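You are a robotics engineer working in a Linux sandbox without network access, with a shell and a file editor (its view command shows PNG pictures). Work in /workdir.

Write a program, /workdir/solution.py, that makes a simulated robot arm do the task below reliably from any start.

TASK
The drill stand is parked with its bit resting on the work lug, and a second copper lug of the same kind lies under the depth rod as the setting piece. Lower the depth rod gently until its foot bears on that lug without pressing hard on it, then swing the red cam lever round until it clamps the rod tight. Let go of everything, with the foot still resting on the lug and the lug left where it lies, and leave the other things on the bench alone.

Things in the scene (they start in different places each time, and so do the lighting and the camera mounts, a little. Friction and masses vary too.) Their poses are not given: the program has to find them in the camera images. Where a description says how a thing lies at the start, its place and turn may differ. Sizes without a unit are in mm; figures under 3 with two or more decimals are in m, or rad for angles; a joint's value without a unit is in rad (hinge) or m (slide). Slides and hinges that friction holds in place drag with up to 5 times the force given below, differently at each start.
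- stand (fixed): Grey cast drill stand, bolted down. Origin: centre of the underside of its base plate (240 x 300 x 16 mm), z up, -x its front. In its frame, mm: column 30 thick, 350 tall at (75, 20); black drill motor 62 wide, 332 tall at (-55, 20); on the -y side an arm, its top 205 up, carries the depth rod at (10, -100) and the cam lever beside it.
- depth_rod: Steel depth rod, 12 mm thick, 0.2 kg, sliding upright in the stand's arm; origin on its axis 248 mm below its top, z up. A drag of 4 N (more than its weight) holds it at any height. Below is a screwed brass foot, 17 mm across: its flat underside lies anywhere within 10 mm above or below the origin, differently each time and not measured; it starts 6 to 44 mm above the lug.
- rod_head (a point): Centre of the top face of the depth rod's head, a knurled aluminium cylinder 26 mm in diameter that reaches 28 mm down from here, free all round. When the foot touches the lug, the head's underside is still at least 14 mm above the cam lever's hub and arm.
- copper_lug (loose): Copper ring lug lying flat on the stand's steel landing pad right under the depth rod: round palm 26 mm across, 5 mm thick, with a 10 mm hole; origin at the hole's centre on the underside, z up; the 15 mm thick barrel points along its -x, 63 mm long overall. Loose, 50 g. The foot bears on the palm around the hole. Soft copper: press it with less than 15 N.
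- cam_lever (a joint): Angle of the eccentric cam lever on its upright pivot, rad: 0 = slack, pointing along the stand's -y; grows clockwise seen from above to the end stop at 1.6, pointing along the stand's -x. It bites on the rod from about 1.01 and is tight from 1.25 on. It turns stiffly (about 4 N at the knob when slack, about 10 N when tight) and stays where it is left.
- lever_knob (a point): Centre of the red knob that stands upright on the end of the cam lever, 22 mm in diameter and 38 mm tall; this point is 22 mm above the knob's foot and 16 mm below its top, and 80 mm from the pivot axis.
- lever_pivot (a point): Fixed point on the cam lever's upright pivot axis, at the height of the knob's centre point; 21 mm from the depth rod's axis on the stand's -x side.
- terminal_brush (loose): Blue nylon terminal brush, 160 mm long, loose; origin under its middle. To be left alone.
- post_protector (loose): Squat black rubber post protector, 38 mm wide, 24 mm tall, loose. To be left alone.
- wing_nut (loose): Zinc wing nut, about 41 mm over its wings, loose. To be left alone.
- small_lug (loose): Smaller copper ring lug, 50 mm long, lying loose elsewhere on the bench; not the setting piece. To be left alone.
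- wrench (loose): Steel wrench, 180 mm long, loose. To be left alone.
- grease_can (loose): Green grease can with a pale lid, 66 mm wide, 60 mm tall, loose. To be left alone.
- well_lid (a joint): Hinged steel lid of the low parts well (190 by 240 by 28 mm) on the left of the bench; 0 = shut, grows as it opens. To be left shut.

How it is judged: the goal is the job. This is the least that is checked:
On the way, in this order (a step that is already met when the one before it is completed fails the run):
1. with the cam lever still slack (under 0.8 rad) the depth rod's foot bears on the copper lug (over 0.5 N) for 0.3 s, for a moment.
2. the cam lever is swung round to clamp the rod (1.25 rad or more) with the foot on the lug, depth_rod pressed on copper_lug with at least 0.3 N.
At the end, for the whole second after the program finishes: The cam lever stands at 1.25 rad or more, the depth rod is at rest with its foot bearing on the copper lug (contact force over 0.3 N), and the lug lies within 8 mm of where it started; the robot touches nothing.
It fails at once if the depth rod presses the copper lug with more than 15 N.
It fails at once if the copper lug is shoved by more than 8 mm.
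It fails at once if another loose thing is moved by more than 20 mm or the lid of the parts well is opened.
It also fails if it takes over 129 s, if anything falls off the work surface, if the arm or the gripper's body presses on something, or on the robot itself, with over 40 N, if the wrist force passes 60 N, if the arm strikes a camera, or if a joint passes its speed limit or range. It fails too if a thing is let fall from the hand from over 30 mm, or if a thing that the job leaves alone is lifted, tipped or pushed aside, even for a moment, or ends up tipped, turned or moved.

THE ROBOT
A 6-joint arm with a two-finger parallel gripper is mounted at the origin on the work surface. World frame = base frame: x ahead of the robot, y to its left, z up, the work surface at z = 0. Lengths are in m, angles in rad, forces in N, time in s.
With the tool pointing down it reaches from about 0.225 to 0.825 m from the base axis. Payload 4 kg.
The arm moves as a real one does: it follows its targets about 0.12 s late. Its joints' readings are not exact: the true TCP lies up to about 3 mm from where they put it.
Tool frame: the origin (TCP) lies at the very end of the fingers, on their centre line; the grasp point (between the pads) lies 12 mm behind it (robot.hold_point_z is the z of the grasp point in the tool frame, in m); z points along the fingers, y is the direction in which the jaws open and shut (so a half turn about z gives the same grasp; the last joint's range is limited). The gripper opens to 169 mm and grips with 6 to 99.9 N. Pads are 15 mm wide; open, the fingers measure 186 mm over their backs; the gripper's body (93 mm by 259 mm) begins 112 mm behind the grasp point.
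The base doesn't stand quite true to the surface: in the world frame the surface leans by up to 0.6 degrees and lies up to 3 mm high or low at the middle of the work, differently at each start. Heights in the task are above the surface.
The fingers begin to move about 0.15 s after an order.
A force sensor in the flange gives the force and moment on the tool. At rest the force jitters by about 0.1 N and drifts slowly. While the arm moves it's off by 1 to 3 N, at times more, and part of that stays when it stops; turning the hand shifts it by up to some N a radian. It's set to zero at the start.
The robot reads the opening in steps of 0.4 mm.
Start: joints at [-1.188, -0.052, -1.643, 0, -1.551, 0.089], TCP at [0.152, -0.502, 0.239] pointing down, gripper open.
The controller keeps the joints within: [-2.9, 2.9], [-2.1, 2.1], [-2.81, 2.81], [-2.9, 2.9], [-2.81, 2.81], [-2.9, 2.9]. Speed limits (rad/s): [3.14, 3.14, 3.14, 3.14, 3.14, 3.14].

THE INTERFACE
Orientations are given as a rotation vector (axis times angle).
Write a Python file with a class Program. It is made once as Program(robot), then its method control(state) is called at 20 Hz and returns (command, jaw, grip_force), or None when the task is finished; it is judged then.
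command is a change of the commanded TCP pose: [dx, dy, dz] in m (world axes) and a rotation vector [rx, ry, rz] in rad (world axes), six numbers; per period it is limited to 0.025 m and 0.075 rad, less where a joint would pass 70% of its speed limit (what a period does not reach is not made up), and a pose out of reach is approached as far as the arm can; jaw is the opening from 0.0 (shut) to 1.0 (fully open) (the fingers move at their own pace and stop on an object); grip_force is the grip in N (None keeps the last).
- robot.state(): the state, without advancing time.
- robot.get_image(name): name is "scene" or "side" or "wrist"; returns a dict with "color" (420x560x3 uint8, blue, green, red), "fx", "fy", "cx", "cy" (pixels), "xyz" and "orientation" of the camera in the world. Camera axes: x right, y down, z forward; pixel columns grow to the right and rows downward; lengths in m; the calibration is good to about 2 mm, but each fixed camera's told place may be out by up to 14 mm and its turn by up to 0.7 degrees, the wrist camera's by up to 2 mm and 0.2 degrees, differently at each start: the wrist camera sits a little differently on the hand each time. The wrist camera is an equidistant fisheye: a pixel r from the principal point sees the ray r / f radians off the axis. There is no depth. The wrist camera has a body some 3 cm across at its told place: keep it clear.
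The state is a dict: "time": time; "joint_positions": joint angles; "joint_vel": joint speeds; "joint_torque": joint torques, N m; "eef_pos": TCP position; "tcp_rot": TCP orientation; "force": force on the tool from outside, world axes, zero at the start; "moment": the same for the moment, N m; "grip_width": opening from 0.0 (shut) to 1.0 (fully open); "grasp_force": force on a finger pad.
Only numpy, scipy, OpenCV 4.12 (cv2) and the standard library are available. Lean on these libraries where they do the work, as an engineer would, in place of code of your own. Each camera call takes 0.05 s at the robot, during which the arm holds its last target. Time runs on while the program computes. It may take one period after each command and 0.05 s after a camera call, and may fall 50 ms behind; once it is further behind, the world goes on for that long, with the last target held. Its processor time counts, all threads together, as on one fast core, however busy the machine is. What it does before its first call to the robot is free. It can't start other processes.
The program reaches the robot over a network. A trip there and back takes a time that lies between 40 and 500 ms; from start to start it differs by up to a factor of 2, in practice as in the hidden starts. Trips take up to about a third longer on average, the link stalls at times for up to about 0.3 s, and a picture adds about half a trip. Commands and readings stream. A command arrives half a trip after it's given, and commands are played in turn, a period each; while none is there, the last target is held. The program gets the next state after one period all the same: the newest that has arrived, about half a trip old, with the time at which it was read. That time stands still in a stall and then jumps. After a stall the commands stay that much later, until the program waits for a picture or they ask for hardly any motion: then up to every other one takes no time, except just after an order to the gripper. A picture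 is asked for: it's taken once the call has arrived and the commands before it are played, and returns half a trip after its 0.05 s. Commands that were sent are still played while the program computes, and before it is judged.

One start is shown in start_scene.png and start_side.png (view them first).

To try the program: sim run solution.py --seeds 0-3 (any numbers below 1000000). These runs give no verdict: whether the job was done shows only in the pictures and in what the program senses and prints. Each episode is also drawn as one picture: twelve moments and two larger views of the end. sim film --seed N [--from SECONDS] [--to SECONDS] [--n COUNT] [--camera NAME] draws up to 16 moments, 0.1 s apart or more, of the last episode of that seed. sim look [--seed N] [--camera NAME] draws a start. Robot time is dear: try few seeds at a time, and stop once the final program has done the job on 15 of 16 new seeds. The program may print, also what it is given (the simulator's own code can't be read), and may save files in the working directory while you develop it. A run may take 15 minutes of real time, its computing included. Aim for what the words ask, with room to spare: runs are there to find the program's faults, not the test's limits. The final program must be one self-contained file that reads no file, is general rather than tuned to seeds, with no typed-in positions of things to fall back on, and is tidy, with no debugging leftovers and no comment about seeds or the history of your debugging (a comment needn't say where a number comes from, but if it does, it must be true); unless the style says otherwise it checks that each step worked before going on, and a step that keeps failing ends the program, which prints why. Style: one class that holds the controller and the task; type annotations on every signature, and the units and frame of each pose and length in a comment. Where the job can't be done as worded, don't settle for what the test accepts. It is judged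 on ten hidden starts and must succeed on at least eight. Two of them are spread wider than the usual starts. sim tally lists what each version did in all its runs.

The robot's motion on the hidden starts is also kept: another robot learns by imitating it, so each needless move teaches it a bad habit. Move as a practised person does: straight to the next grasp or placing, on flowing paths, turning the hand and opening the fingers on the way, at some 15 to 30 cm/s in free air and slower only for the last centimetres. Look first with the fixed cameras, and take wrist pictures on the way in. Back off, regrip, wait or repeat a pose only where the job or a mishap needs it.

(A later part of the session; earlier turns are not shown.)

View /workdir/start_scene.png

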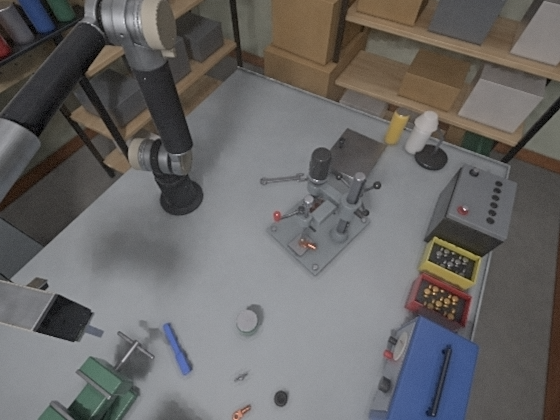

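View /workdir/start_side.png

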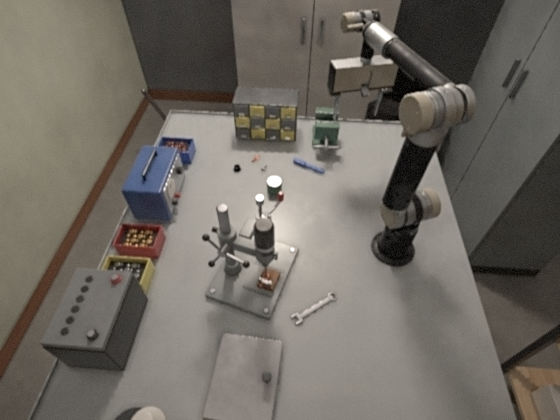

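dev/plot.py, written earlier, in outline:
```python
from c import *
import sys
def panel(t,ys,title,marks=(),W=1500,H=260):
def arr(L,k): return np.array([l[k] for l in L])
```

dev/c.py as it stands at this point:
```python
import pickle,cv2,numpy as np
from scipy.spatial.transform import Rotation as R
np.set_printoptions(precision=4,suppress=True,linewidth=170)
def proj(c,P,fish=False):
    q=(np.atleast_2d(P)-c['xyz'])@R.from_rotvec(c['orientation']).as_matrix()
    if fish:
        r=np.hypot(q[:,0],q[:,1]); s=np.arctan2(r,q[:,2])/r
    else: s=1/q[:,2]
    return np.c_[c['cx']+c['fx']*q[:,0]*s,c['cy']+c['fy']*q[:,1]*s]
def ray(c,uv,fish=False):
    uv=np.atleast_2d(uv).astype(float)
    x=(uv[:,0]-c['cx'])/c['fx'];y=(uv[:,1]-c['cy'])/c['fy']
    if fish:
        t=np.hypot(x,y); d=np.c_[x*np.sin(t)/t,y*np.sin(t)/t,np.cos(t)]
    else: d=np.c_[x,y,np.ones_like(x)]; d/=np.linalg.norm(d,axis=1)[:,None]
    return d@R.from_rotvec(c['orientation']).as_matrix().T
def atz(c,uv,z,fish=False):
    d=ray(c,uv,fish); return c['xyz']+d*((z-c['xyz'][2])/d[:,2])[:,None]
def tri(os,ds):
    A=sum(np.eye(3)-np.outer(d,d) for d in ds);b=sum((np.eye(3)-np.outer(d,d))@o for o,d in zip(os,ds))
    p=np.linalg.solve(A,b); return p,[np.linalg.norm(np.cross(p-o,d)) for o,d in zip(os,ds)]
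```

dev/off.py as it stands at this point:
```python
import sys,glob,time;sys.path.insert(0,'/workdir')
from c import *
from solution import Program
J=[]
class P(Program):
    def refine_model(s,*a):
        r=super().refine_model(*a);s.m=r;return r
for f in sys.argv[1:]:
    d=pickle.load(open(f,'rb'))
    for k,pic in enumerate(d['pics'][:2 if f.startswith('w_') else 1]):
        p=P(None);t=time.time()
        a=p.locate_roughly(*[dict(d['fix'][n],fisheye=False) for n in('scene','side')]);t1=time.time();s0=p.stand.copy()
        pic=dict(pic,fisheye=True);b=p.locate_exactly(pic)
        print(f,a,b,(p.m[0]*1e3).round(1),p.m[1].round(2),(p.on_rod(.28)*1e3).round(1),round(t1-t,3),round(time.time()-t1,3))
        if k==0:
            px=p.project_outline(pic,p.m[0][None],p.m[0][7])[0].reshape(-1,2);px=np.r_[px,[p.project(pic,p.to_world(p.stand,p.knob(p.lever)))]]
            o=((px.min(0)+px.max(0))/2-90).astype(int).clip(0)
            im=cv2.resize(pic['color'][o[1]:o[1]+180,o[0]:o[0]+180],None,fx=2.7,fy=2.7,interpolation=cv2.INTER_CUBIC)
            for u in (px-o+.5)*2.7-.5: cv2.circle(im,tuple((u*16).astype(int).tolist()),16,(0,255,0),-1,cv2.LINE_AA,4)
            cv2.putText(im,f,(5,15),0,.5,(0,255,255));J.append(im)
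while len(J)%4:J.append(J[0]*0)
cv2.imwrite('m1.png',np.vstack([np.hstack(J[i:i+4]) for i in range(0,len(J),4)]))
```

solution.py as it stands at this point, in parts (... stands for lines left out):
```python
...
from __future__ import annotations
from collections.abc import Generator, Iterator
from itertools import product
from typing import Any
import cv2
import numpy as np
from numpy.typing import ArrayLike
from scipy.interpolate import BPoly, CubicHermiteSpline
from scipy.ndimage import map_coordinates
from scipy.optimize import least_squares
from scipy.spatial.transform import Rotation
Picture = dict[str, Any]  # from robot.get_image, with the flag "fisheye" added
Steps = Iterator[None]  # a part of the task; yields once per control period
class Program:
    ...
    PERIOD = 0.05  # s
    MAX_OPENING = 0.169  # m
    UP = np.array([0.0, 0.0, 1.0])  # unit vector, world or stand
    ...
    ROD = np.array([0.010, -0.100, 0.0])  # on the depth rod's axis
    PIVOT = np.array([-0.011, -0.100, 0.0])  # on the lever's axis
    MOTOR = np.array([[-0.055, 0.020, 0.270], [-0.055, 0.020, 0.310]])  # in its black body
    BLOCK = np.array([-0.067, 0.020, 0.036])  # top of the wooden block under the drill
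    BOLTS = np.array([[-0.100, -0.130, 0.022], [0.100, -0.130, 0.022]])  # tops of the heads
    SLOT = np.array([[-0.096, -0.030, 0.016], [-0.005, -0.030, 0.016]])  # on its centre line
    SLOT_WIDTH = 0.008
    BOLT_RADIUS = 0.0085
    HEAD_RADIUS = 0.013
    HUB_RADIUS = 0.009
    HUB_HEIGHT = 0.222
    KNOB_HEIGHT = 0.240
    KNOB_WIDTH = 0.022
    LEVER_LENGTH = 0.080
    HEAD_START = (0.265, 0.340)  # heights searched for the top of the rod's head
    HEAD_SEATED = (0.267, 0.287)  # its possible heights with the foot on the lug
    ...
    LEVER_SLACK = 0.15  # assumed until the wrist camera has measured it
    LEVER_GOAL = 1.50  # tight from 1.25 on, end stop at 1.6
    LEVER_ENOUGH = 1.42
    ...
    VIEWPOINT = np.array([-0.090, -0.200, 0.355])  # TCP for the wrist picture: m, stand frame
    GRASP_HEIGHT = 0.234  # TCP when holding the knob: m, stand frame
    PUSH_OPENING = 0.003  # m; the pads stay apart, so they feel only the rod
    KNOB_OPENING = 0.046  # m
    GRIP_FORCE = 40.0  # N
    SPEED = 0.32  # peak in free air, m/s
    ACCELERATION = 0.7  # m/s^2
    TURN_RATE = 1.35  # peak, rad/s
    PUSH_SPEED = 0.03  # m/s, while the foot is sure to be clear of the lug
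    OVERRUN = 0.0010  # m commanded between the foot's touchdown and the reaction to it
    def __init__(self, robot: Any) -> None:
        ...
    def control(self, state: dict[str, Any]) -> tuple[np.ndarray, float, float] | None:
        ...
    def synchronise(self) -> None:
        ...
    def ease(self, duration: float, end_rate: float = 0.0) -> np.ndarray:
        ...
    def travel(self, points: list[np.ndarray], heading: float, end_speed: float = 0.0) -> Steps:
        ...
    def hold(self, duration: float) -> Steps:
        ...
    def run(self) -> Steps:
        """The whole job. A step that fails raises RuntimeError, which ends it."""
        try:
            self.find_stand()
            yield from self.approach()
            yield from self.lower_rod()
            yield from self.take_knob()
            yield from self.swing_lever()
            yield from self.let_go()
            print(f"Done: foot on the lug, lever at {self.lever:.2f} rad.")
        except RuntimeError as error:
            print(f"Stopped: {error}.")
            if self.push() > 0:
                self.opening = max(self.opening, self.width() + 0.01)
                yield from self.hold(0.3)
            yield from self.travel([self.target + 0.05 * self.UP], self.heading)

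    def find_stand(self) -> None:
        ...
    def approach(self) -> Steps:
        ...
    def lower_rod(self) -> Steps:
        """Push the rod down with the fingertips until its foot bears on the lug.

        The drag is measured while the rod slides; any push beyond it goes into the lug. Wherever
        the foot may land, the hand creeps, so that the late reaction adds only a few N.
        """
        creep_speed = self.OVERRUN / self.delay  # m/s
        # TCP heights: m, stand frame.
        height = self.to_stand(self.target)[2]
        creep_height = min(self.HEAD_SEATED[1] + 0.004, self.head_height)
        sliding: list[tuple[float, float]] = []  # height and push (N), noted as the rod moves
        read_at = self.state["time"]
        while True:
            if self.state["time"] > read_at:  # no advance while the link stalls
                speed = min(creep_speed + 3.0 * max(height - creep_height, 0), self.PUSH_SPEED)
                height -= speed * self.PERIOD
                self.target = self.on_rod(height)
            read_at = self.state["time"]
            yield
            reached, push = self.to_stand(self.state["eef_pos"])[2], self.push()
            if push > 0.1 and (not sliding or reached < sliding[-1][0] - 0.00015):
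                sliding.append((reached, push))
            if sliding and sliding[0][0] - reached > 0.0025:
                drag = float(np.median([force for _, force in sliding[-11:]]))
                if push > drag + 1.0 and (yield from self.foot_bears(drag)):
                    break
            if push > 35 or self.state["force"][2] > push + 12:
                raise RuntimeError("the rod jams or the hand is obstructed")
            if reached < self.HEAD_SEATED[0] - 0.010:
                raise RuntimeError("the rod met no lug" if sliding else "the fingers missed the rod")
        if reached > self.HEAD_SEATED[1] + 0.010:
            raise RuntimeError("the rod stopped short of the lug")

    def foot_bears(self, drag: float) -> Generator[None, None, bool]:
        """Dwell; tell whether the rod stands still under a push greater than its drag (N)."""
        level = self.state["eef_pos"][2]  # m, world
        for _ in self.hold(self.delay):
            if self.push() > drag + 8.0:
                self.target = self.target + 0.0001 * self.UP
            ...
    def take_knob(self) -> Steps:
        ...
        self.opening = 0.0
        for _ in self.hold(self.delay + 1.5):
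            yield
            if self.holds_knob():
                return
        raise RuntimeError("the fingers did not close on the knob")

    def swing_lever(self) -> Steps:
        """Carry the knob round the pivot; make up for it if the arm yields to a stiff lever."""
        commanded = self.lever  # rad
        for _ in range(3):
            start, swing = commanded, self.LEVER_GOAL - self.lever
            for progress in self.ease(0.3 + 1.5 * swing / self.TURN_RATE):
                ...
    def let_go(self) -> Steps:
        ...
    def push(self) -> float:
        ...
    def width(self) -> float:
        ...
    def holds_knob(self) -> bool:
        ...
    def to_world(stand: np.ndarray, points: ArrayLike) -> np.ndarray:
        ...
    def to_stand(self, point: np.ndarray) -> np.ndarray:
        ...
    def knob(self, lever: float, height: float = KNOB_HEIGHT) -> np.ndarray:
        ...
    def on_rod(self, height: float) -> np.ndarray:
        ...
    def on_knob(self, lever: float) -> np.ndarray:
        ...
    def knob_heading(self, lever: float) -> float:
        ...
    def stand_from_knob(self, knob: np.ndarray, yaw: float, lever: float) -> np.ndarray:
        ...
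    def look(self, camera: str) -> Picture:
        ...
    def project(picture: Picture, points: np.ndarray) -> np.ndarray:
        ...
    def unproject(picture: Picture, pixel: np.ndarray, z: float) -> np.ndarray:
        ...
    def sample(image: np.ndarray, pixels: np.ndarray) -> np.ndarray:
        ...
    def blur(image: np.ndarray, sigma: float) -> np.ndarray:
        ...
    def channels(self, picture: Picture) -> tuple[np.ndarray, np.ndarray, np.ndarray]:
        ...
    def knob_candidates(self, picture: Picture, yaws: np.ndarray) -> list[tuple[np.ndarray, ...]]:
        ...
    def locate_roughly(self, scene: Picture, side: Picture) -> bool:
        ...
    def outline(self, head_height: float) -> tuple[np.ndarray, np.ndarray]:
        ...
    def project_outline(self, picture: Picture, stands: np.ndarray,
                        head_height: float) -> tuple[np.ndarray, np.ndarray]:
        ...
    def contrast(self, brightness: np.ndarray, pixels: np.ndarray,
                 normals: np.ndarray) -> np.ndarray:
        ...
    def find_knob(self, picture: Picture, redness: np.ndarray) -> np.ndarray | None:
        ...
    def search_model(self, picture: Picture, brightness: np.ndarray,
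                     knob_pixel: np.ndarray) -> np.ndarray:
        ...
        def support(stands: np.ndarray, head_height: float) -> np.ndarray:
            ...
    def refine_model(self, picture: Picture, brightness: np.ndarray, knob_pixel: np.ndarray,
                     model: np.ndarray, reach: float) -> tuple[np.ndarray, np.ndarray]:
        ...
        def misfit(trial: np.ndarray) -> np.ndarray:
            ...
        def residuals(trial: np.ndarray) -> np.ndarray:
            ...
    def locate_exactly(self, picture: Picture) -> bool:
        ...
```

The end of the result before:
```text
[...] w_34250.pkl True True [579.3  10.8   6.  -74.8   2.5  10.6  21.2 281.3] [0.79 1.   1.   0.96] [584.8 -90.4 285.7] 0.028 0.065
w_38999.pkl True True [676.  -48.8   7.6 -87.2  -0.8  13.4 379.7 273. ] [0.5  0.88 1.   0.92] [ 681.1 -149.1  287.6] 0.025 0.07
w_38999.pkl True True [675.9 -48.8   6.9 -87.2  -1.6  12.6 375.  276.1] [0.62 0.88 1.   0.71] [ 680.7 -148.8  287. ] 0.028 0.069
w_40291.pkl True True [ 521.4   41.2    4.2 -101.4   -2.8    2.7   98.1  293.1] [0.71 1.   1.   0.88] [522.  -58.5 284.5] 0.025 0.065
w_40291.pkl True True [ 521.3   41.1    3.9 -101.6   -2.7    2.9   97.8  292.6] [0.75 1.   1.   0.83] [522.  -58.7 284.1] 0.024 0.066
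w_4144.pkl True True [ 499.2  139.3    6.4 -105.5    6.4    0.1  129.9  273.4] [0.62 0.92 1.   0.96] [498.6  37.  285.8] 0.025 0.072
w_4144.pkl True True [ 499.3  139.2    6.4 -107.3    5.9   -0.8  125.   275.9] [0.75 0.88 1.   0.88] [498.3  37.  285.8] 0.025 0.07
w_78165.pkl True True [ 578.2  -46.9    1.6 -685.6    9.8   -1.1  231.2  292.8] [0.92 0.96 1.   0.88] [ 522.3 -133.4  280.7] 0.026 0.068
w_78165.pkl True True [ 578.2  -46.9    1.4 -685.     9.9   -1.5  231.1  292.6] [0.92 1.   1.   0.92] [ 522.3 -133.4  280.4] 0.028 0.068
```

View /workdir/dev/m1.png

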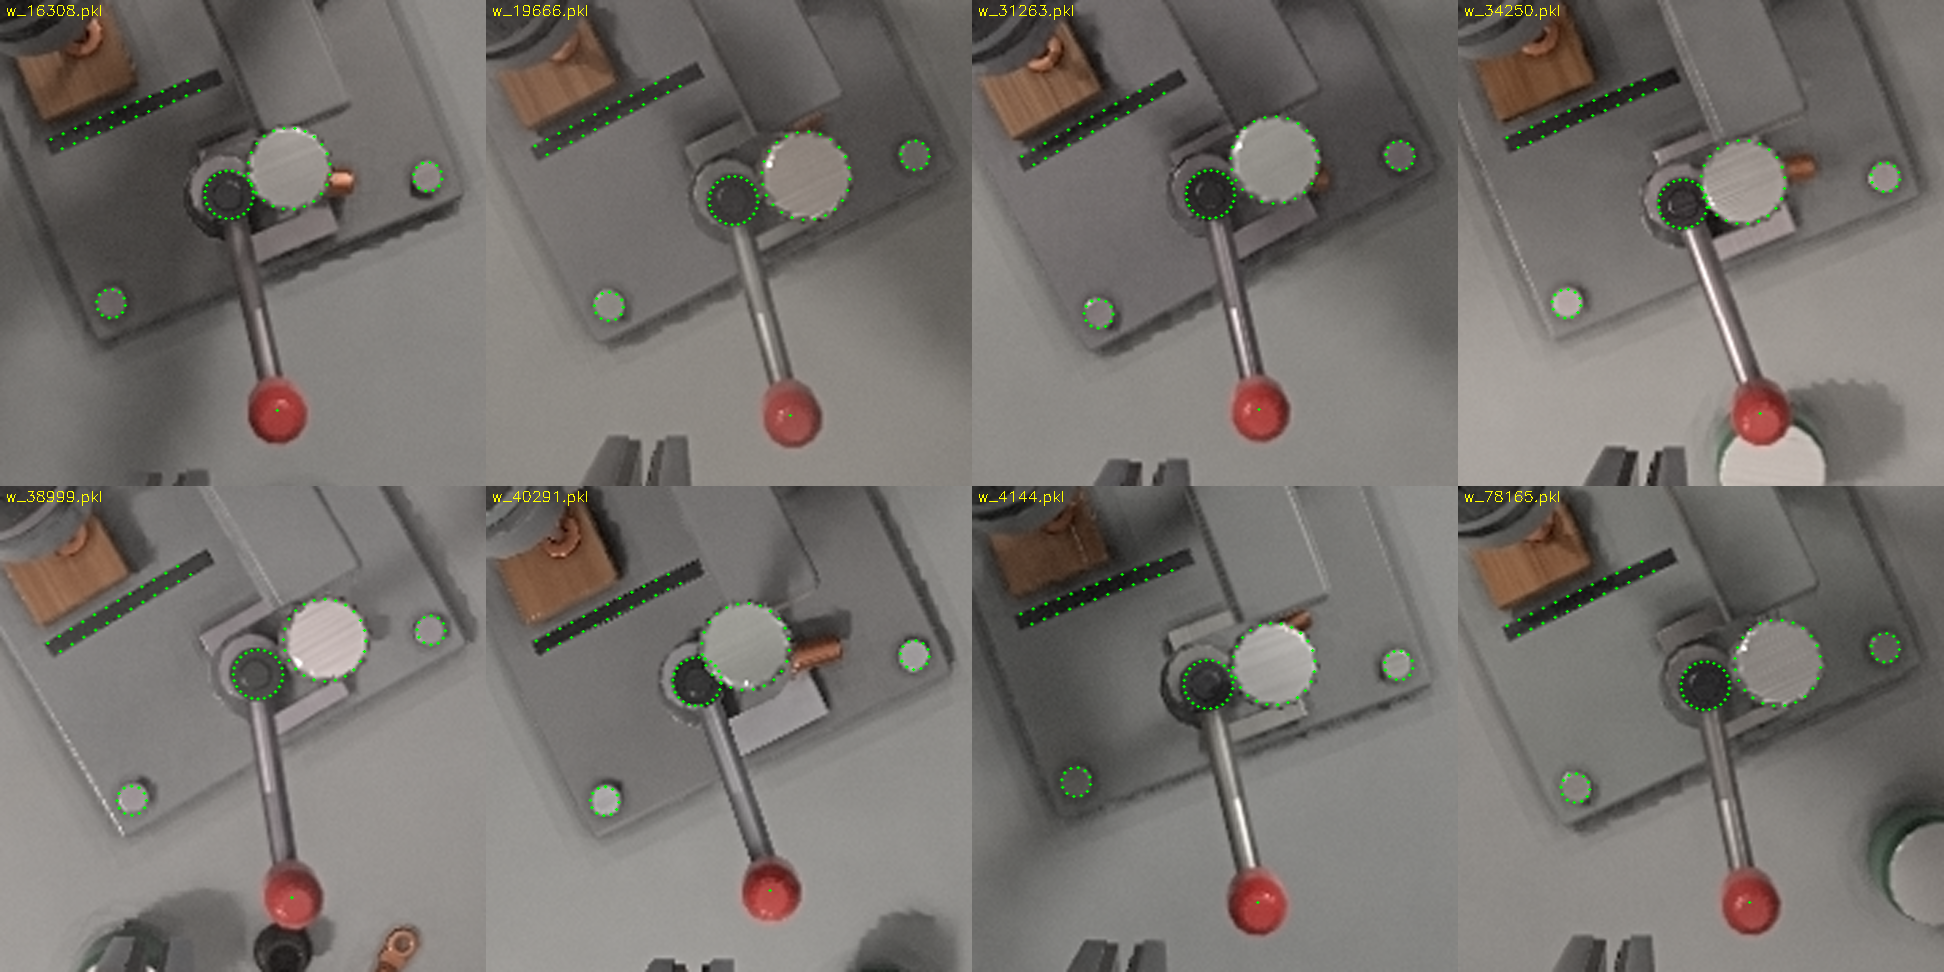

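```bash
cd /workdir; cat > dev/wrap.py <<'E'

import pickle
_P=Program
class Program(_P):
    def __init__(s,r):
        s.D=dict(log=[],pics=[],fix={},fits=[],drags=[]);s.tag='';super().__init__(r)
    def look(s,c):
        p=super().look(c)
        if c=='wrist':s.D['pics'].append(p)
        else:s.D['fix'][c]=p
        return p
    def refine_model(s,*a):
        r=super().refine_model(*a);s.D['fits'].append(r);return r
    def control(s,st):
        c=super().control(st)
        s.D['log'].append(dict(st,cmd=s.target.copy(),tag=s.tag,loc=s.to_stand(st['eef_pos'])))
        if c is None:
            s.look('wrist');s.D['delay']=s.delay
            key=int(abs(s.D['fix']['scene']['xyz'][0])*1e7)%100000
            pickle.dump(s.D,open(f'/workdir/dev/k_{key}.pkl','wb'));print('key',key)
        return c
def _w(n):
    def f(s,*a):
        old=s.tag;s.tag=n
        if a:s.D['drags'].append(a[0])
        r=yield from getattr(_P,n)(s,*a)
        s.tag=old;return r
    setattr(Program,n,f)
for n in('lower_rod','foot_bears','take_knob','swing_lever','let_go'):_w(n)
E
cat > dev/rep.py <<'E'
import sys;sys.path.insert(0,'/workdir')
from plot import *
from solution import Program
for s in sys.argv[1:]:
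  try:
    d=pickle.load(open(f'r_{s}.pkl','rb'));L=d['log'];m,q=d['fits'][-1]
    A=[l for l in L if l['tag'] in('lower_rod','foot_bears')];T=[l for l in A if l['grasp_force']>.05]
    K=[l for l in L if l['tag']=='take_knob' and l['grip_width']<.03]
    load=2*arr(T+K,'grasp_force')-d['drags'][-1];t=arr(T+K,'time');S=[l for l in L if l['tag']=='swing_lever']
    p=Program(None);p.stand=m[:6];p.lever=1.5;pic=d['pics'][-1];u=p.find_knob(pic,p.channels(pic)[1]);a=p.to_stand(p.unproject(pic,u,.24+m[2]))-p.PIVOT
    print(f"{s}: xyz {(m[:3]*1e3).round(1)} yaw {m[3]:.2f} lev0 {m[6]:.2f} fit {q.round(2)} n{len(d['pics'])-1} | head {m[7]*1e3:.1f} touch {T[0]['loc'][2]*1e3:.1f} seat {A[-1]['loc'][2]*1e3:.1f} delay {d['delay']:.2f} drag {np.round(d['drags'],1)} peak {load[-40:].max():.1f} for {np.ptp(t[-60:][load[-60:]>.8]):.2f}s | swingF {np.linalg.norm(arr(S,'force'),axis=1).max():.0f} lever seen {np.arctan2(-a[0],-a[1]):.2f} r {np.hypot(*a[:2])*1e3:.1f} j6 {np.abs(arr(L,'joint_positions')[:,5]).max():.2f} T {L[-1]['time']:.1f}")
  except Exception as e: print(s,'ERR',repr(e))
E
cat > dev/go.sh <<'E'
cd /workdir; cat solution.py dev/wrap.py > dev/logged.py; sim run dev/logged.py --seeds $1 > dev/out.txt; grep -v -e printed: -e '  key' dev/out.txt | sed 's/peaks (.*)://'
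cd dev; S=$(awk '/^seed [0-9]+:/{s=$2+0} /^ +key/{system("mv k_"$2".pkl r_"s".pkl");print s}' out.txt); python3 rep.py $S
E
sed -i 's/HEAD_SEATED\[0\] - 0.010/HEAD_SEATED[0] - 0.018/' solution.py
bash dev/go.sh 2-4; cd dev; python3 plot.py r_3.pkl r_4.pkl
```

View /workdir/dev/m0.png

```text
seed 2: ran (17.37 s, 0.07 s of it while the program computed)
   {'wrist_N': 13.34, 'joint_speed': 0.42}
    Done: foot on the lug, lever at 1.42 rad.
seed 3: ran (26.92 s, 0.07 s of it while the program computed)
   {'wrist_N': 7.33, 'joint_speed': 0.38}
    Done: foot on the lug, lever at 1.43 rad.
seed 4: ran (20.17 s, 0.07 s of it while the program computed)
   {'wrist_N': 6.49, 'joint_speed': 0.36}
    Done: foot on the lug, lever at 1.44 rad.
seed 2 drawn, picture: /workdir/pics/film_23_2.png
seed 3 drawn, picture: /workdir/pics/film_23_3.png
seed 4 drawn, picture: /workdir/pics/film_23_4.png
3 run
2: xyz [578.4 -46.9   0.9] yaw -0.68 lev0 0.23 fit [0.83 1.   1.   0.71] n1 | head 300.8 touch 304.9 seat 281.0 delay 0.36 drag [1.2] peak 5.5 for 0.84s | swingF 18 lever seen 1.43 r 83.3 j6 0.93 T 15.4
3: xyz [462.3  95.5  -0.6] yaw 0.14 lev0 0.14 fit [0.62 1.   1.   0.33] n1 | head 295.5 touch 298.7 seat 270.3 delay 0.52 drag [1.2] peak 5.9 for 1.25s | swingF 8 lever seen 1.48 r 80.3 j6 1.75 T 24.7
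4: xyz [676.2 -48.6   1.9] yaw -0.09 lev0 0.35 fit [0.5  1.   1.   0.38] n1 | head 293.0 touch 298.0 seat 280.7 delay 0.48 drag [1.4] peak 5.1 for 1.10s | swingF 8 lever seen 1.48 r 80.6 j6 1.51 T 18.0
```

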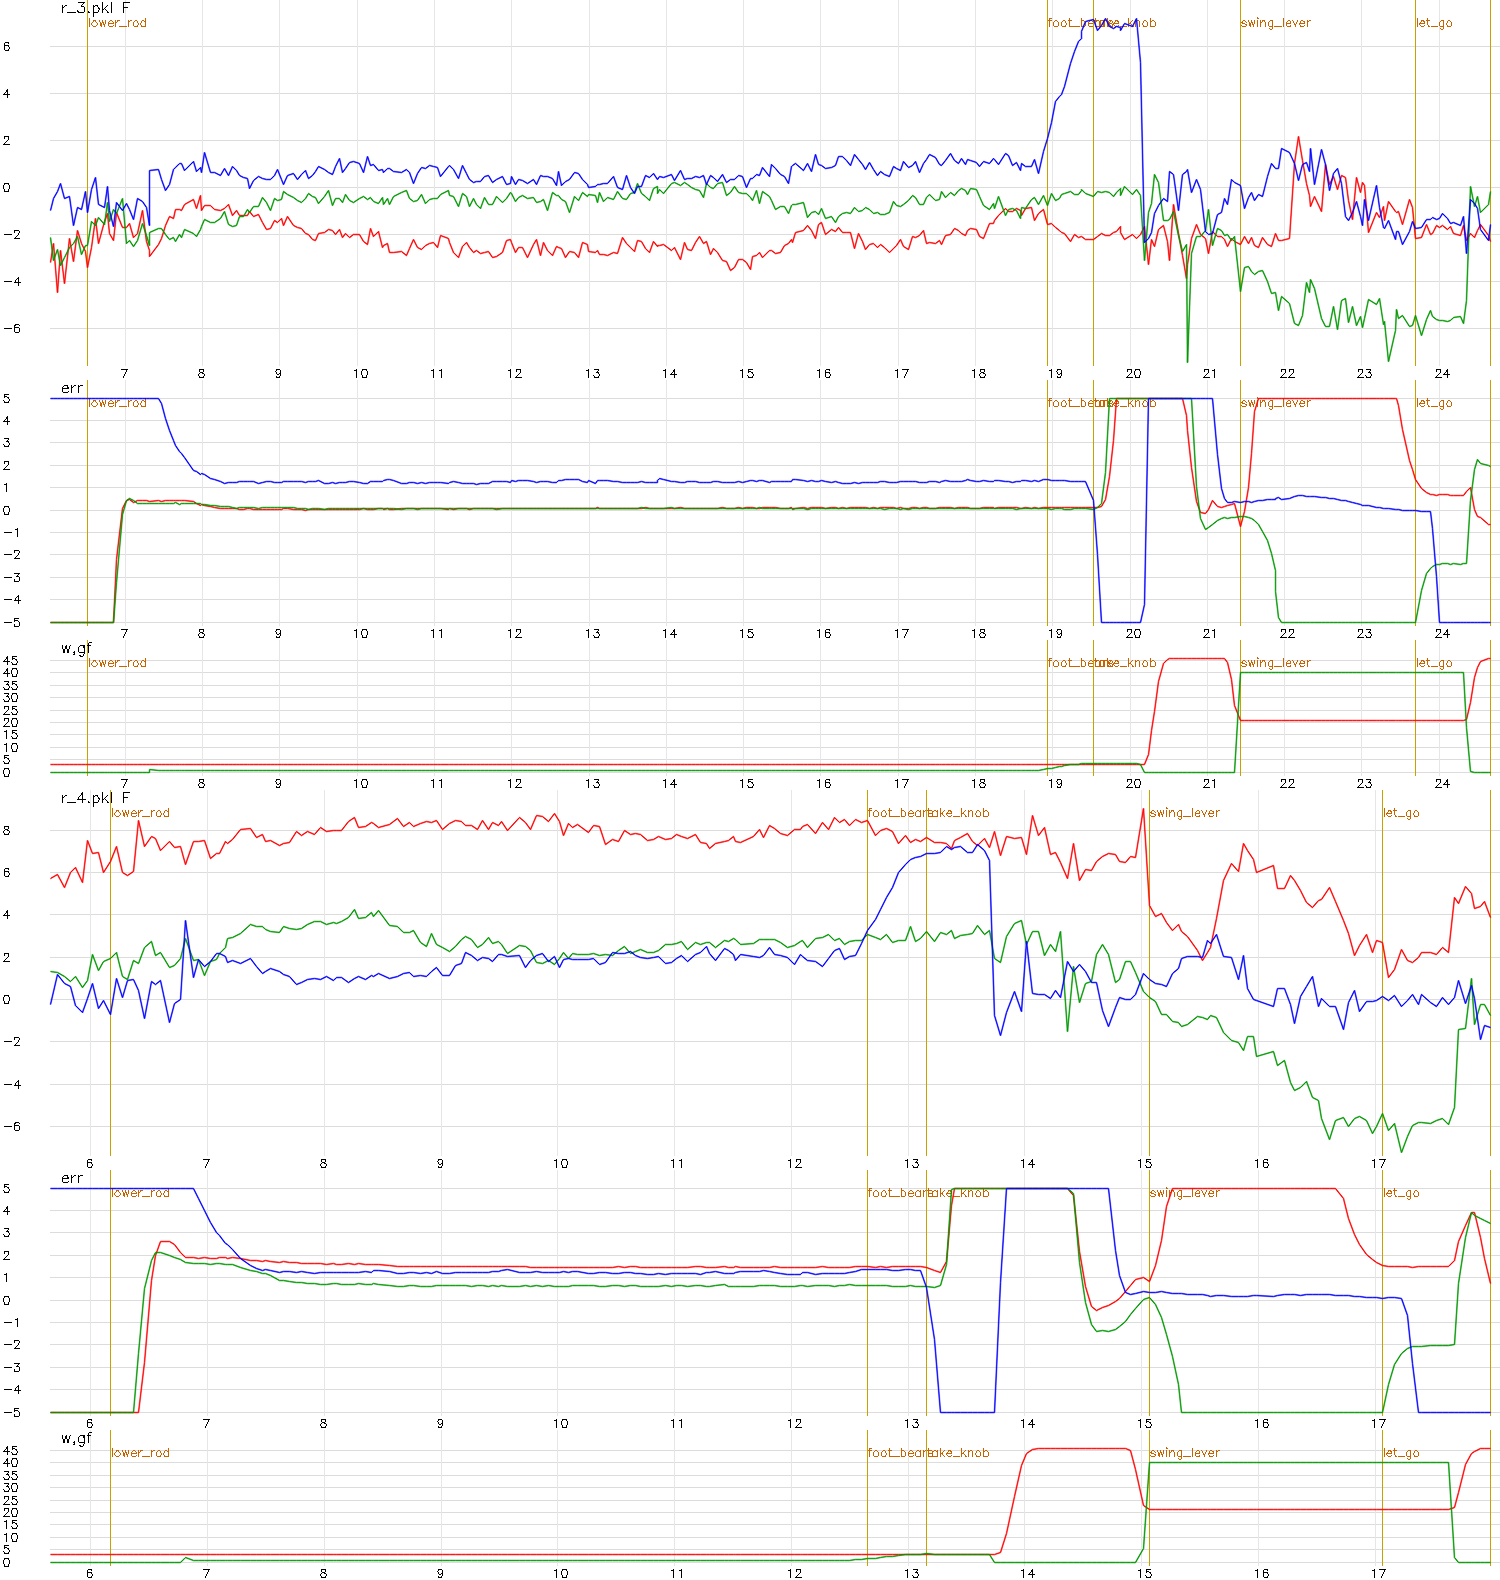

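```bash
cd /workdir/dev; sed -i 's/fx=2.7,fy=2.7/fx=Z,fy=Z/;s/\*2.7-/*Z-/;s/^J=\[\]/J=[];import os;Z=float(os.environ.get("Z",2.7));N=int(os.environ.get("N",4))/;s/%4/%N/;s/i+4/i+N/;s/len(J),4/len(J),N/' off.py; Z=5 N=2 python3 off.py r_2.pkl r_3.pkl r_4.pkl w_38999.pkl
```

View /workdir/dev/m1.png

```text
r_2.pkl True True [ 578.4  -46.9    0.9 -684.7    9.9    0.2  225.3  300.8] [0.83 1.   1.   0.71] [ 522.9 -133.5  280.1] 0.028 0.066
r_3.pkl True True [462.3  95.5  -0.6 140.3   1.4  -7.3 143.5 295.5] [0.62 1.   1.   0.33] [484.1  -2.5 279.4] 0.027 0.073
r_4.pkl True True [676.2 -48.6   1.9 -89.8  -2.8   7.2 346.8 293. ] [0.5  1.   1.   0.38] [ 679.2 -148.3  282.1] 0.028 0.072
w_38999.pkl True True [676.  -48.8   7.6 -87.2  -0.8  13.4 379.7 273. ] [0.5  0.88 1.   0.92] [ 681.1 -149.1  287.6] 0.027 0.071
w_38999.pkl True True [675.9 -48.8   6.9 -87.2  -1.6  12.6 375.  276.1] [0.62 0.88 1.   0.71] [ 680.7 -148.8  287. ] 0.029 0.076
```

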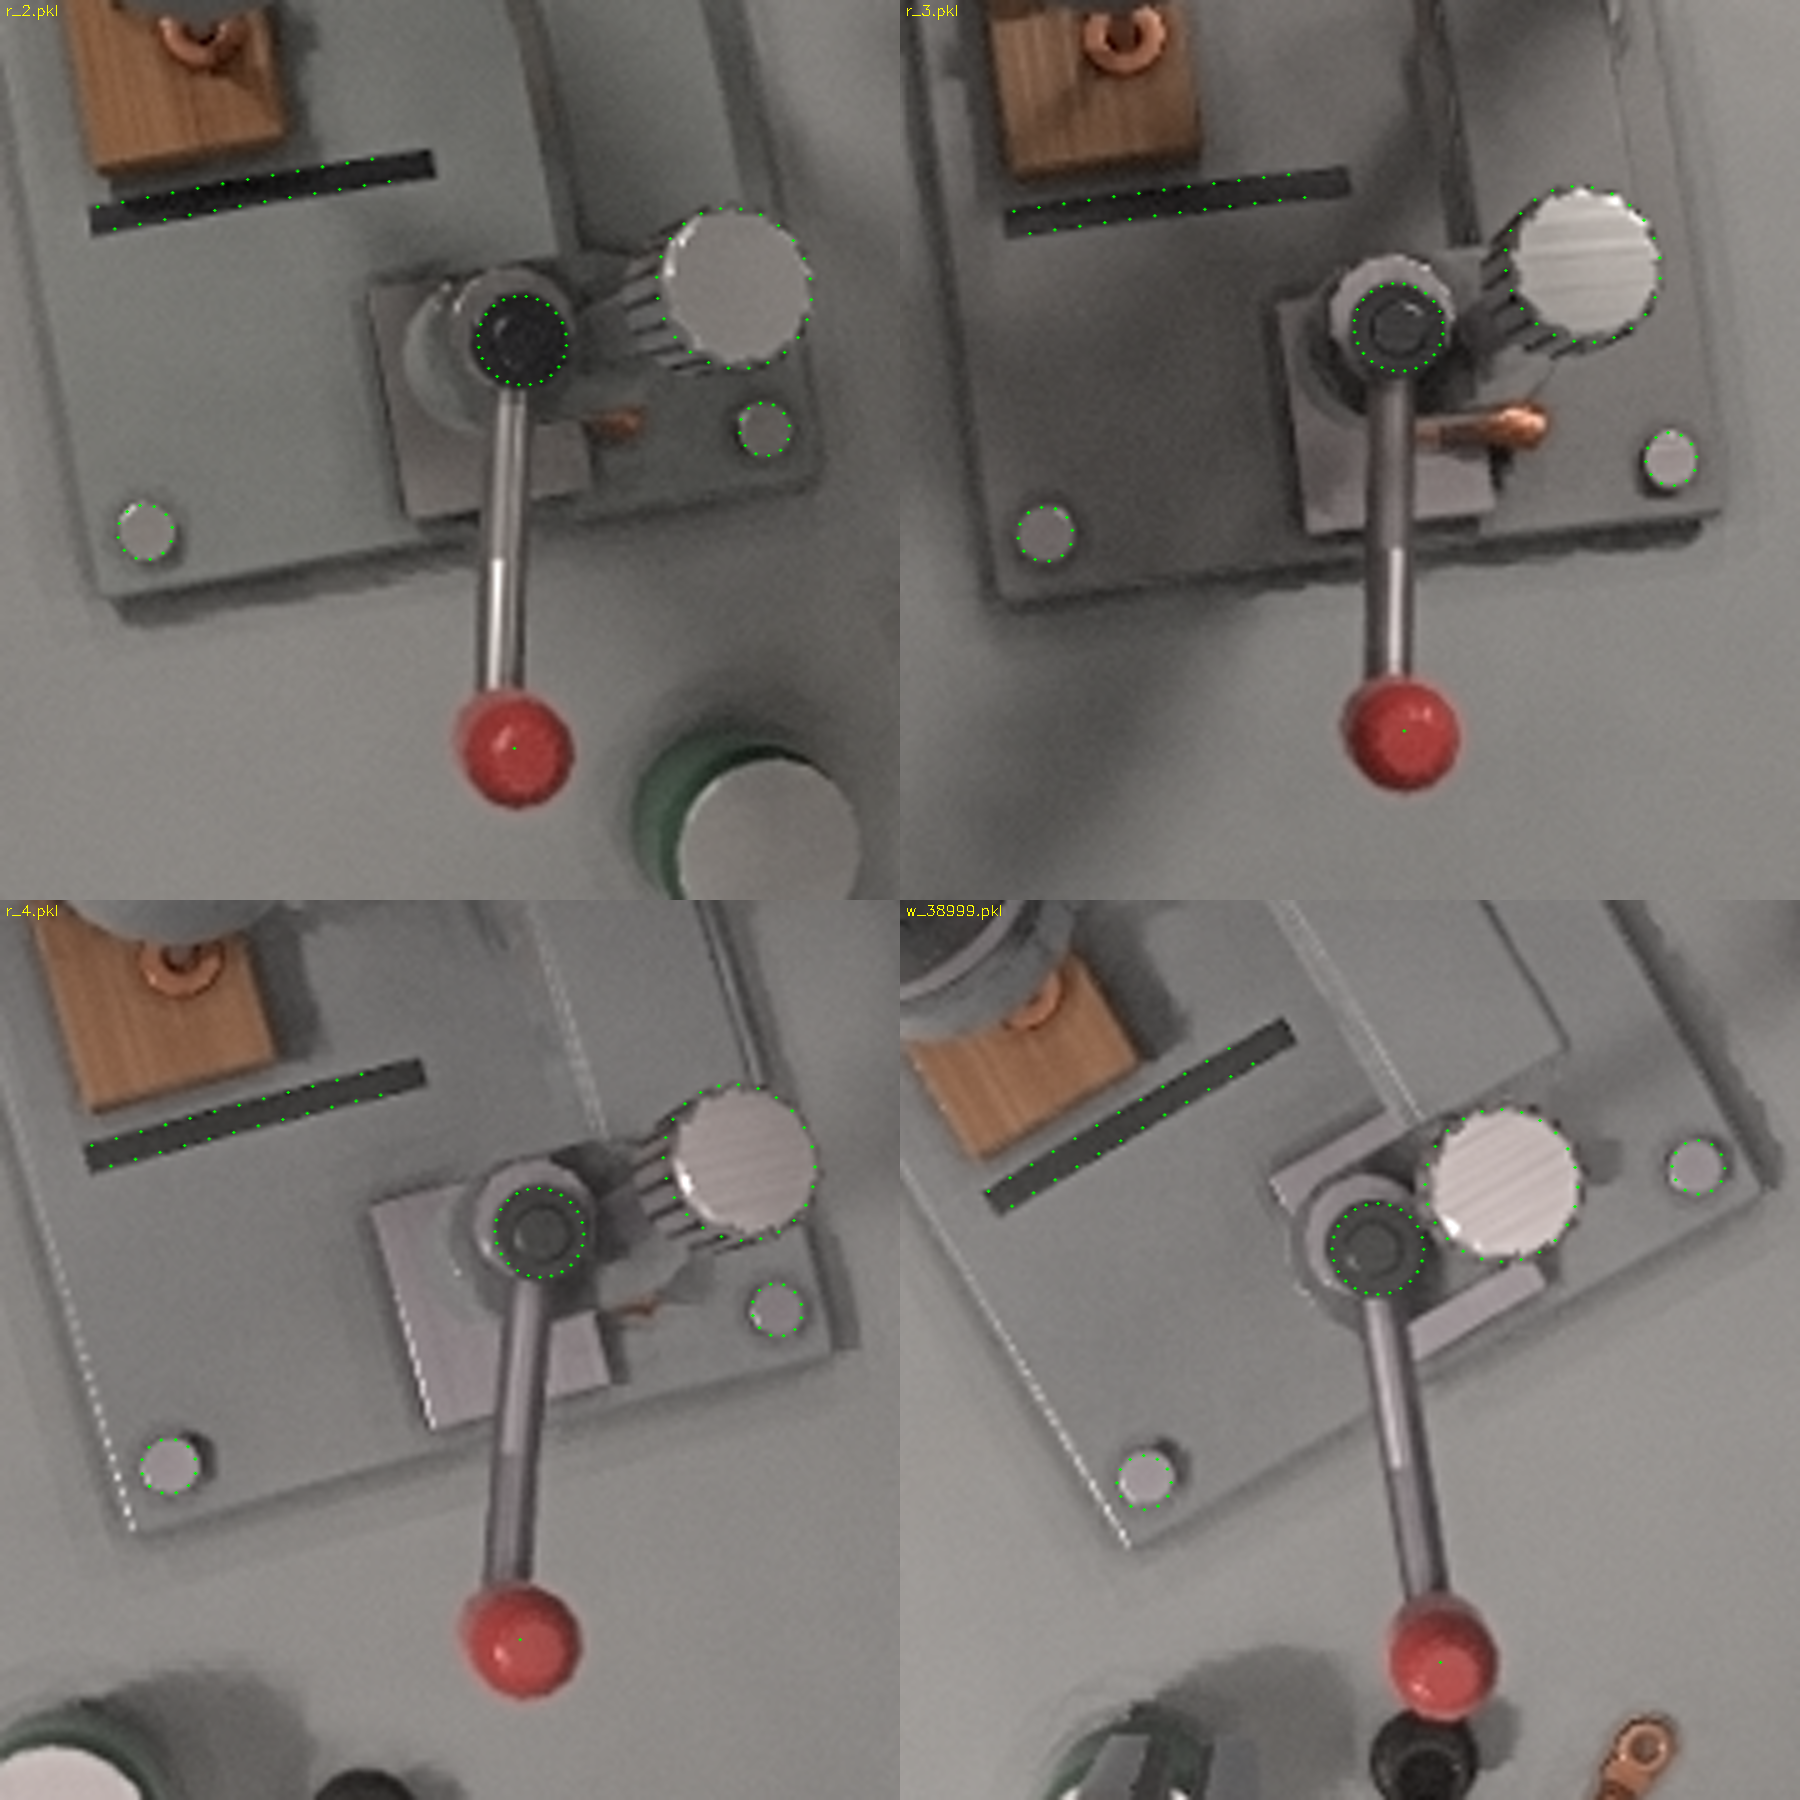

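```bash
cd /workdir/dev; sed -i 's/HEAD_RADIUS = 0.013/HEAD_RADIUS = 0.012  # of the flat top, inside the chamfer/' ../solution.py; cat > cal.py <<'E'
import sys,glob;sys.path.insert(0,'/workdir')
from c import *
from solution import Program
fs=['r_2','w_78165','r_3','w_16308','r_4','w_38999','w_19666','w_31263','w_34250','w_40291','w_4144']
D=[pickle.load(open(f+'.pkl','rb')) for f in fs]
class P(Program):
    def refine_model(s,*a):
        r=super().refine_model(*a);s.m=r;return r
for kw in [{},dict(HUB_RADIUS=.0085),dict(HUB_RADIUS=.008),dict(HUB_RADIUS=.0085,KNOB_HEIGHT=.243),dict(HUB_RADIUS=.0085,KNOB_HEIGHT=.243,HUB_HEIGHT=.225),dict(HUB_RADIUS=.0085,KNOB_HEIGHT=.243,HUB_HEIGHT=.219)]:
    M=[];Q=[];X=[]
    for d in D:
        p=P(None)
        for k,v in kw.items():setattr(p,k,v)
        p.knob=lambda l,h=p.KNOB_HEIGHT:Program.knob(p,l,h)
        p.locate_roughly(*[dict(d['fix'][n],fisheye=False) for n in('scene','side')]);p.locate_exactly(dict(d['pics'][0],fisheye=True))
        M.append(p.m[0]);Q.append(p.m[1]);X.append(p.on_rod(.24))
    M=np.array(M)*1e3;X=np.array(X)*1e3
    print(kw,np.mean(Q,0).round(2),np.min(Q,0).round(2));print(' z',M[:,2].round(1));print(' headW',(M[:,7]+M[:,2]).round(1));print(' tilt',M[:,4:6].mean(0).round(1),M[:,5].round(1),'\n dxy',(X[0:6:2]-X[1:6:2])[:,:2].ravel().round(1),(M[0:6:2,6]-M[1:6:2,6]).round())
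E
python3 cal.py
```

```text
{} [0.69 0.96 1.   0.96] [0.5  0.83 0.96 0.83]
 z [ 1.4  2.  -0.1  1.3  2.1  7.2  3.   1.1  6.1  3.5  7.1]
 headW [305.8 307.1 298.5 298.4 297.8 294.1 315.5 316.7 309.5 316.8 298.8]
 tilt [ 2.4 -0.6] [-3.  -3.  -9.3 -8.3  5.4  8.   3.5 -2.6  7.1  1.2 -5.5] 
 dxy [ 0.2 -0.4 -0.2  0.  -0.9  0.2] [ -6. -14. -22.]
{'HUB_RADIUS': 0.0085} [0.5  0.97 1.   0.96] [0.25 0.88 0.96 0.88]
 z [1.2 2.2 0.7 1.5 1.8 6.3 3.1 1.1 6.5 3.8 7.3]
 headW [307.1 310.5 297.4 297.6 298.8 297.8 318.2 318.8 310.9 316.7 298.3]
 tilt [ 2. -1.] [-4.3 -3.6 -8.3 -8.1  4.1  6.6  3.  -3.1  7.1  1.3 -5.6] 
 dxy [ 0.2 -0.6 -0.1  0.1 -0.7  0. ] [ -6. -10. -19.]
{'HUB_RADIUS': 0.008} [0.4  0.97 1.   0.96] [0.12 0.88 1.   0.83]
 z [0.8 2.2 1.3 1.6 1.6 6.  3.2 1.1 7.  4.  7.4]
 headW [308.5 313.3 296.3 297.9 299.5 301.1 320.2 320.6 302.8 316.5 297.8]
 tilt [ 1.7 -1.3] [-5.8 -4.  -7.2 -8.2  3.3  5.5  2.9 -3.3  6.9  1.5 -5.8] 
 dxy [ 0.  -0.7 -0.9  2.  -0.4 -0.1] [ -7.  -6. -16.]
{'HUB_RADIUS': 0.0085, 'KNOB_HEIGHT': 0.243} [0.48 1.   1.   0.96] [0.33 1.   0.96 0.88]
 z [ 0.2  0.3  0.1  0.   1.   5.1  1.3 -0.6  5.3  2.4  4.7]
 headW [306.2 310.8 296.8 297.1 298.2 297.6 318.7 318.7 308.  315.8 298.6]
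 tilt [ 2.2 -0.8] [-3.9 -4.  -8.  -8.2  4.3  6.4  2.6 -3.3  7.5  1.1 -3.8] 
 dxy [ 0.4 -0.7 -0.   0.1 -0.5  0.1] [  2.  -4. -14.]
{'HUB_RADIUS': 0.0085, 'KNOB_HEIGHT': 0.243, 'HUB_HEIGHT': 0.225} [0.48 1.   1.   0.96] [0.29 1.   0.96 0.88]
 z [-0.1  0.3 -0.7  0.   0.3  5.1  1.3 -0.5  5.3  2.3  4.7]
 headW [307.2 310.7 298.3 297.2 299.6 297.9 318.5 318.4 307.4 316.1 298.7]
 tilt [ 2.3 -1.2] [-5.  -4.  -9.4 -8.2  2.4  6.3  2.6 -3.2  7.6  1.1 -3.8] 
 dxy [ 3.5 16.2 -0.3 -0.  -0.9  0. ] [ -2.  -9. -20.]
{'HUB_RADIUS': 0.0085, 'KNOB_HEIGHT': 0.243, 'HUB_HEIGHT': 0.219} [0.46 1.   1.   0.97] [0.29 1.   0.96 0.88]
 z [ 0.5  0.3  0.7  0.   1.7  5.1  1.3 -0.6  5.4  2.6  4.7]
 headW [305.1 310.8 295.4 297.  296.9 297.4 318.8 319.  308.5 315.5 298.6]
 tilt [ 2.1 -0.4] [-2.7 -4.  -6.7 -8.2  6.2  6.5  2.6 -3.4  7.4  1.2 -3.8] 
 dxy [ 0.6 -0.8  0.2  0.3 -0.2  0.1] [ 6.  0. -8.]
```

```bash
cd /workdir/dev; python3 - <<'E'
import re
s=open('cal.py').read()
s=re.sub(r"for kw in \[.*\]:","for kw in [dict(HUB_RADIUS=r,KNOB_HEIGHT=.243,HUB_HEIGHT=h) for r in (.009,.0095,.01) for h in (.218,.221)]:",s)
open('cal.py','w').write(s)
E
python3 cal.py; grep -n "HEAD_RADIUS =" ../solution.py
```

```text
{'HUB_RADIUS': 0.009, 'KNOB_HEIGHT': 0.243, 'HUB_HEIGHT': 0.218} [0.62 1.   1.   0.97] [0.46 0.96 0.96 0.88]
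 z [ 1.   0.1  0.3 -0.2  2.3  5.7  1.2 -0.6  5.1  2.4  4.6]
 headW [303.2 307.5 295.9 297.9 295.5 293.6 316.3 317.2 307.7 315.1 299.1]
 tilt [2.5 0.1] [-0.7 -3.4 -7.3 -8.4  7.9  8.1  3.  -3.   7.5  1.1 -3.9] 
 dxy [ 0.8 -0.8  0.2  0.3 -0.3  0.2] [ 9. -1. -9.]
{'HUB_RADIUS': 0.009, 'KNOB_HEIGHT': 0.243, 'HUB_HEIGHT': 0.221} [0.66 0.99 1.   0.97] [0.5  0.92 0.96 0.88]
 z [ 0.6  0.1 -0.5 -0.2  1.6  5.9  1.2 -0.6  5.   2.2  4.6]
 headW [304.6 307.5 297.3 298.1 296.8 293.  316.  316.9 307.1 315.8 299.2]
 tilt [ 2.6 -0.3] [-2.2 -3.4 -8.6 -8.4  6.3  8.4  3.2 -2.9  7.6  1.  -3.9] 
 dxy [ 0.5 -0.6 -0.   0.1 -0.8  0.3] [  3.  -6. -16.]
{'HUB_RADIUS': 0.0095, 'KNOB_HEIGHT': 0.243, 'HUB_HEIGHT': 0.218} [0.79 0.99 1.   0.93] [0.67 0.88 0.96 0.71]
 z [ 1.  -0.1 -0.5 -0.6  3.   6.3  1.  -0.6  4.6  2.1  4.4]
 headW [302.5 304.7 296.3 298.6 294.  289.9 313.4 314.8 302.7 315.7 298.9]
 tilt [2.9 0.6] [ 0.  -2.9 -7.8 -8.5  9.9  9.9  3.9 -2.3  7.1  1.  -3.9] 
 dxy [ 0.8 -0.6  0.2  0.3 -0.4  0.3] [ 7. -3. -9.]
{'HUB_RADIUS': 0.0095, 'KNOB_HEIGHT': 0.243, 'HUB_HEIGHT': 0.221} [0.78 0.99 1.   0.94] [0.62 0.88 0.96 0.71]
 z [ 0.3 -0.1 -1.3 -0.7  2.3  6.3  0.9 -0.6  4.6  1.9  4.3]
 headW [304.1 304.9 297.7 298.5 295.3 290.  313.4 314.3 305.7 316.2 298.9]
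 tilt [3.  0.2] [-2.  -2.9 -9.1 -8.4  8.3  9.9  4.  -2.1  7.9  0.9 -3.9] 
 dxy [ 0.4 -0.4 -0.   0.1 -0.7  0.3] [  0.  -8. -15.]
{'HUB_RADIUS': 0.01, 'KNOB_HEIGHT': 0.243, 'HUB_HEIGHT': 0.218} [0.77 0.99 1.   0.91] [0.5  0.88 0.96 0.67]
 z [ 0.5 -0.4 -1.3 -1.1  3.6  6.2  0.7 -0.8  4.3  1.6  4.1]
 headW [302.4 304.4 296.5 298.8 292.6 287.6 312.9 313.9 306.2 317.1 297.5]
 tilt [3.2 0.9] [-0.2 -3.  -8.1 -8.5 11.9 11.1  4.2 -2.1  7.7  0.9 -3.5] 
 dxy [ 0.8 -0.5  0.3  0.3 -0.3  0.4] [ 6. -4. -5.]
{'HUB_RADIUS': 0.01, 'KNOB_HEIGHT': 0.243, 'HUB_HEIGHT': 0.221} [0.75 0.99 1.   0.93] [0.46 0.92 0.96 0.71]
 z [-0.2 -0.4 -2.1 -1.2  2.6  6.1  0.6 -0.9  4.3  1.3  4. ]
 headW [304.1 305.1 298.  298.7 293.8 288.  313.2 313.7 306.  317.6 297.6]
 tilt [3.3 0.5] [-2.3 -3.1 -9.4 -8.5 10.  10.9  4.1 -1.9  7.8  0.9 -3.6] 
 dxy [ 0.5 -0.4  0.   0.1 -0.6  0.3] [ -0.  -9. -11.]
45:    HEAD_RADIUS = 0.012  # of the flat top, inside the chamfer
```

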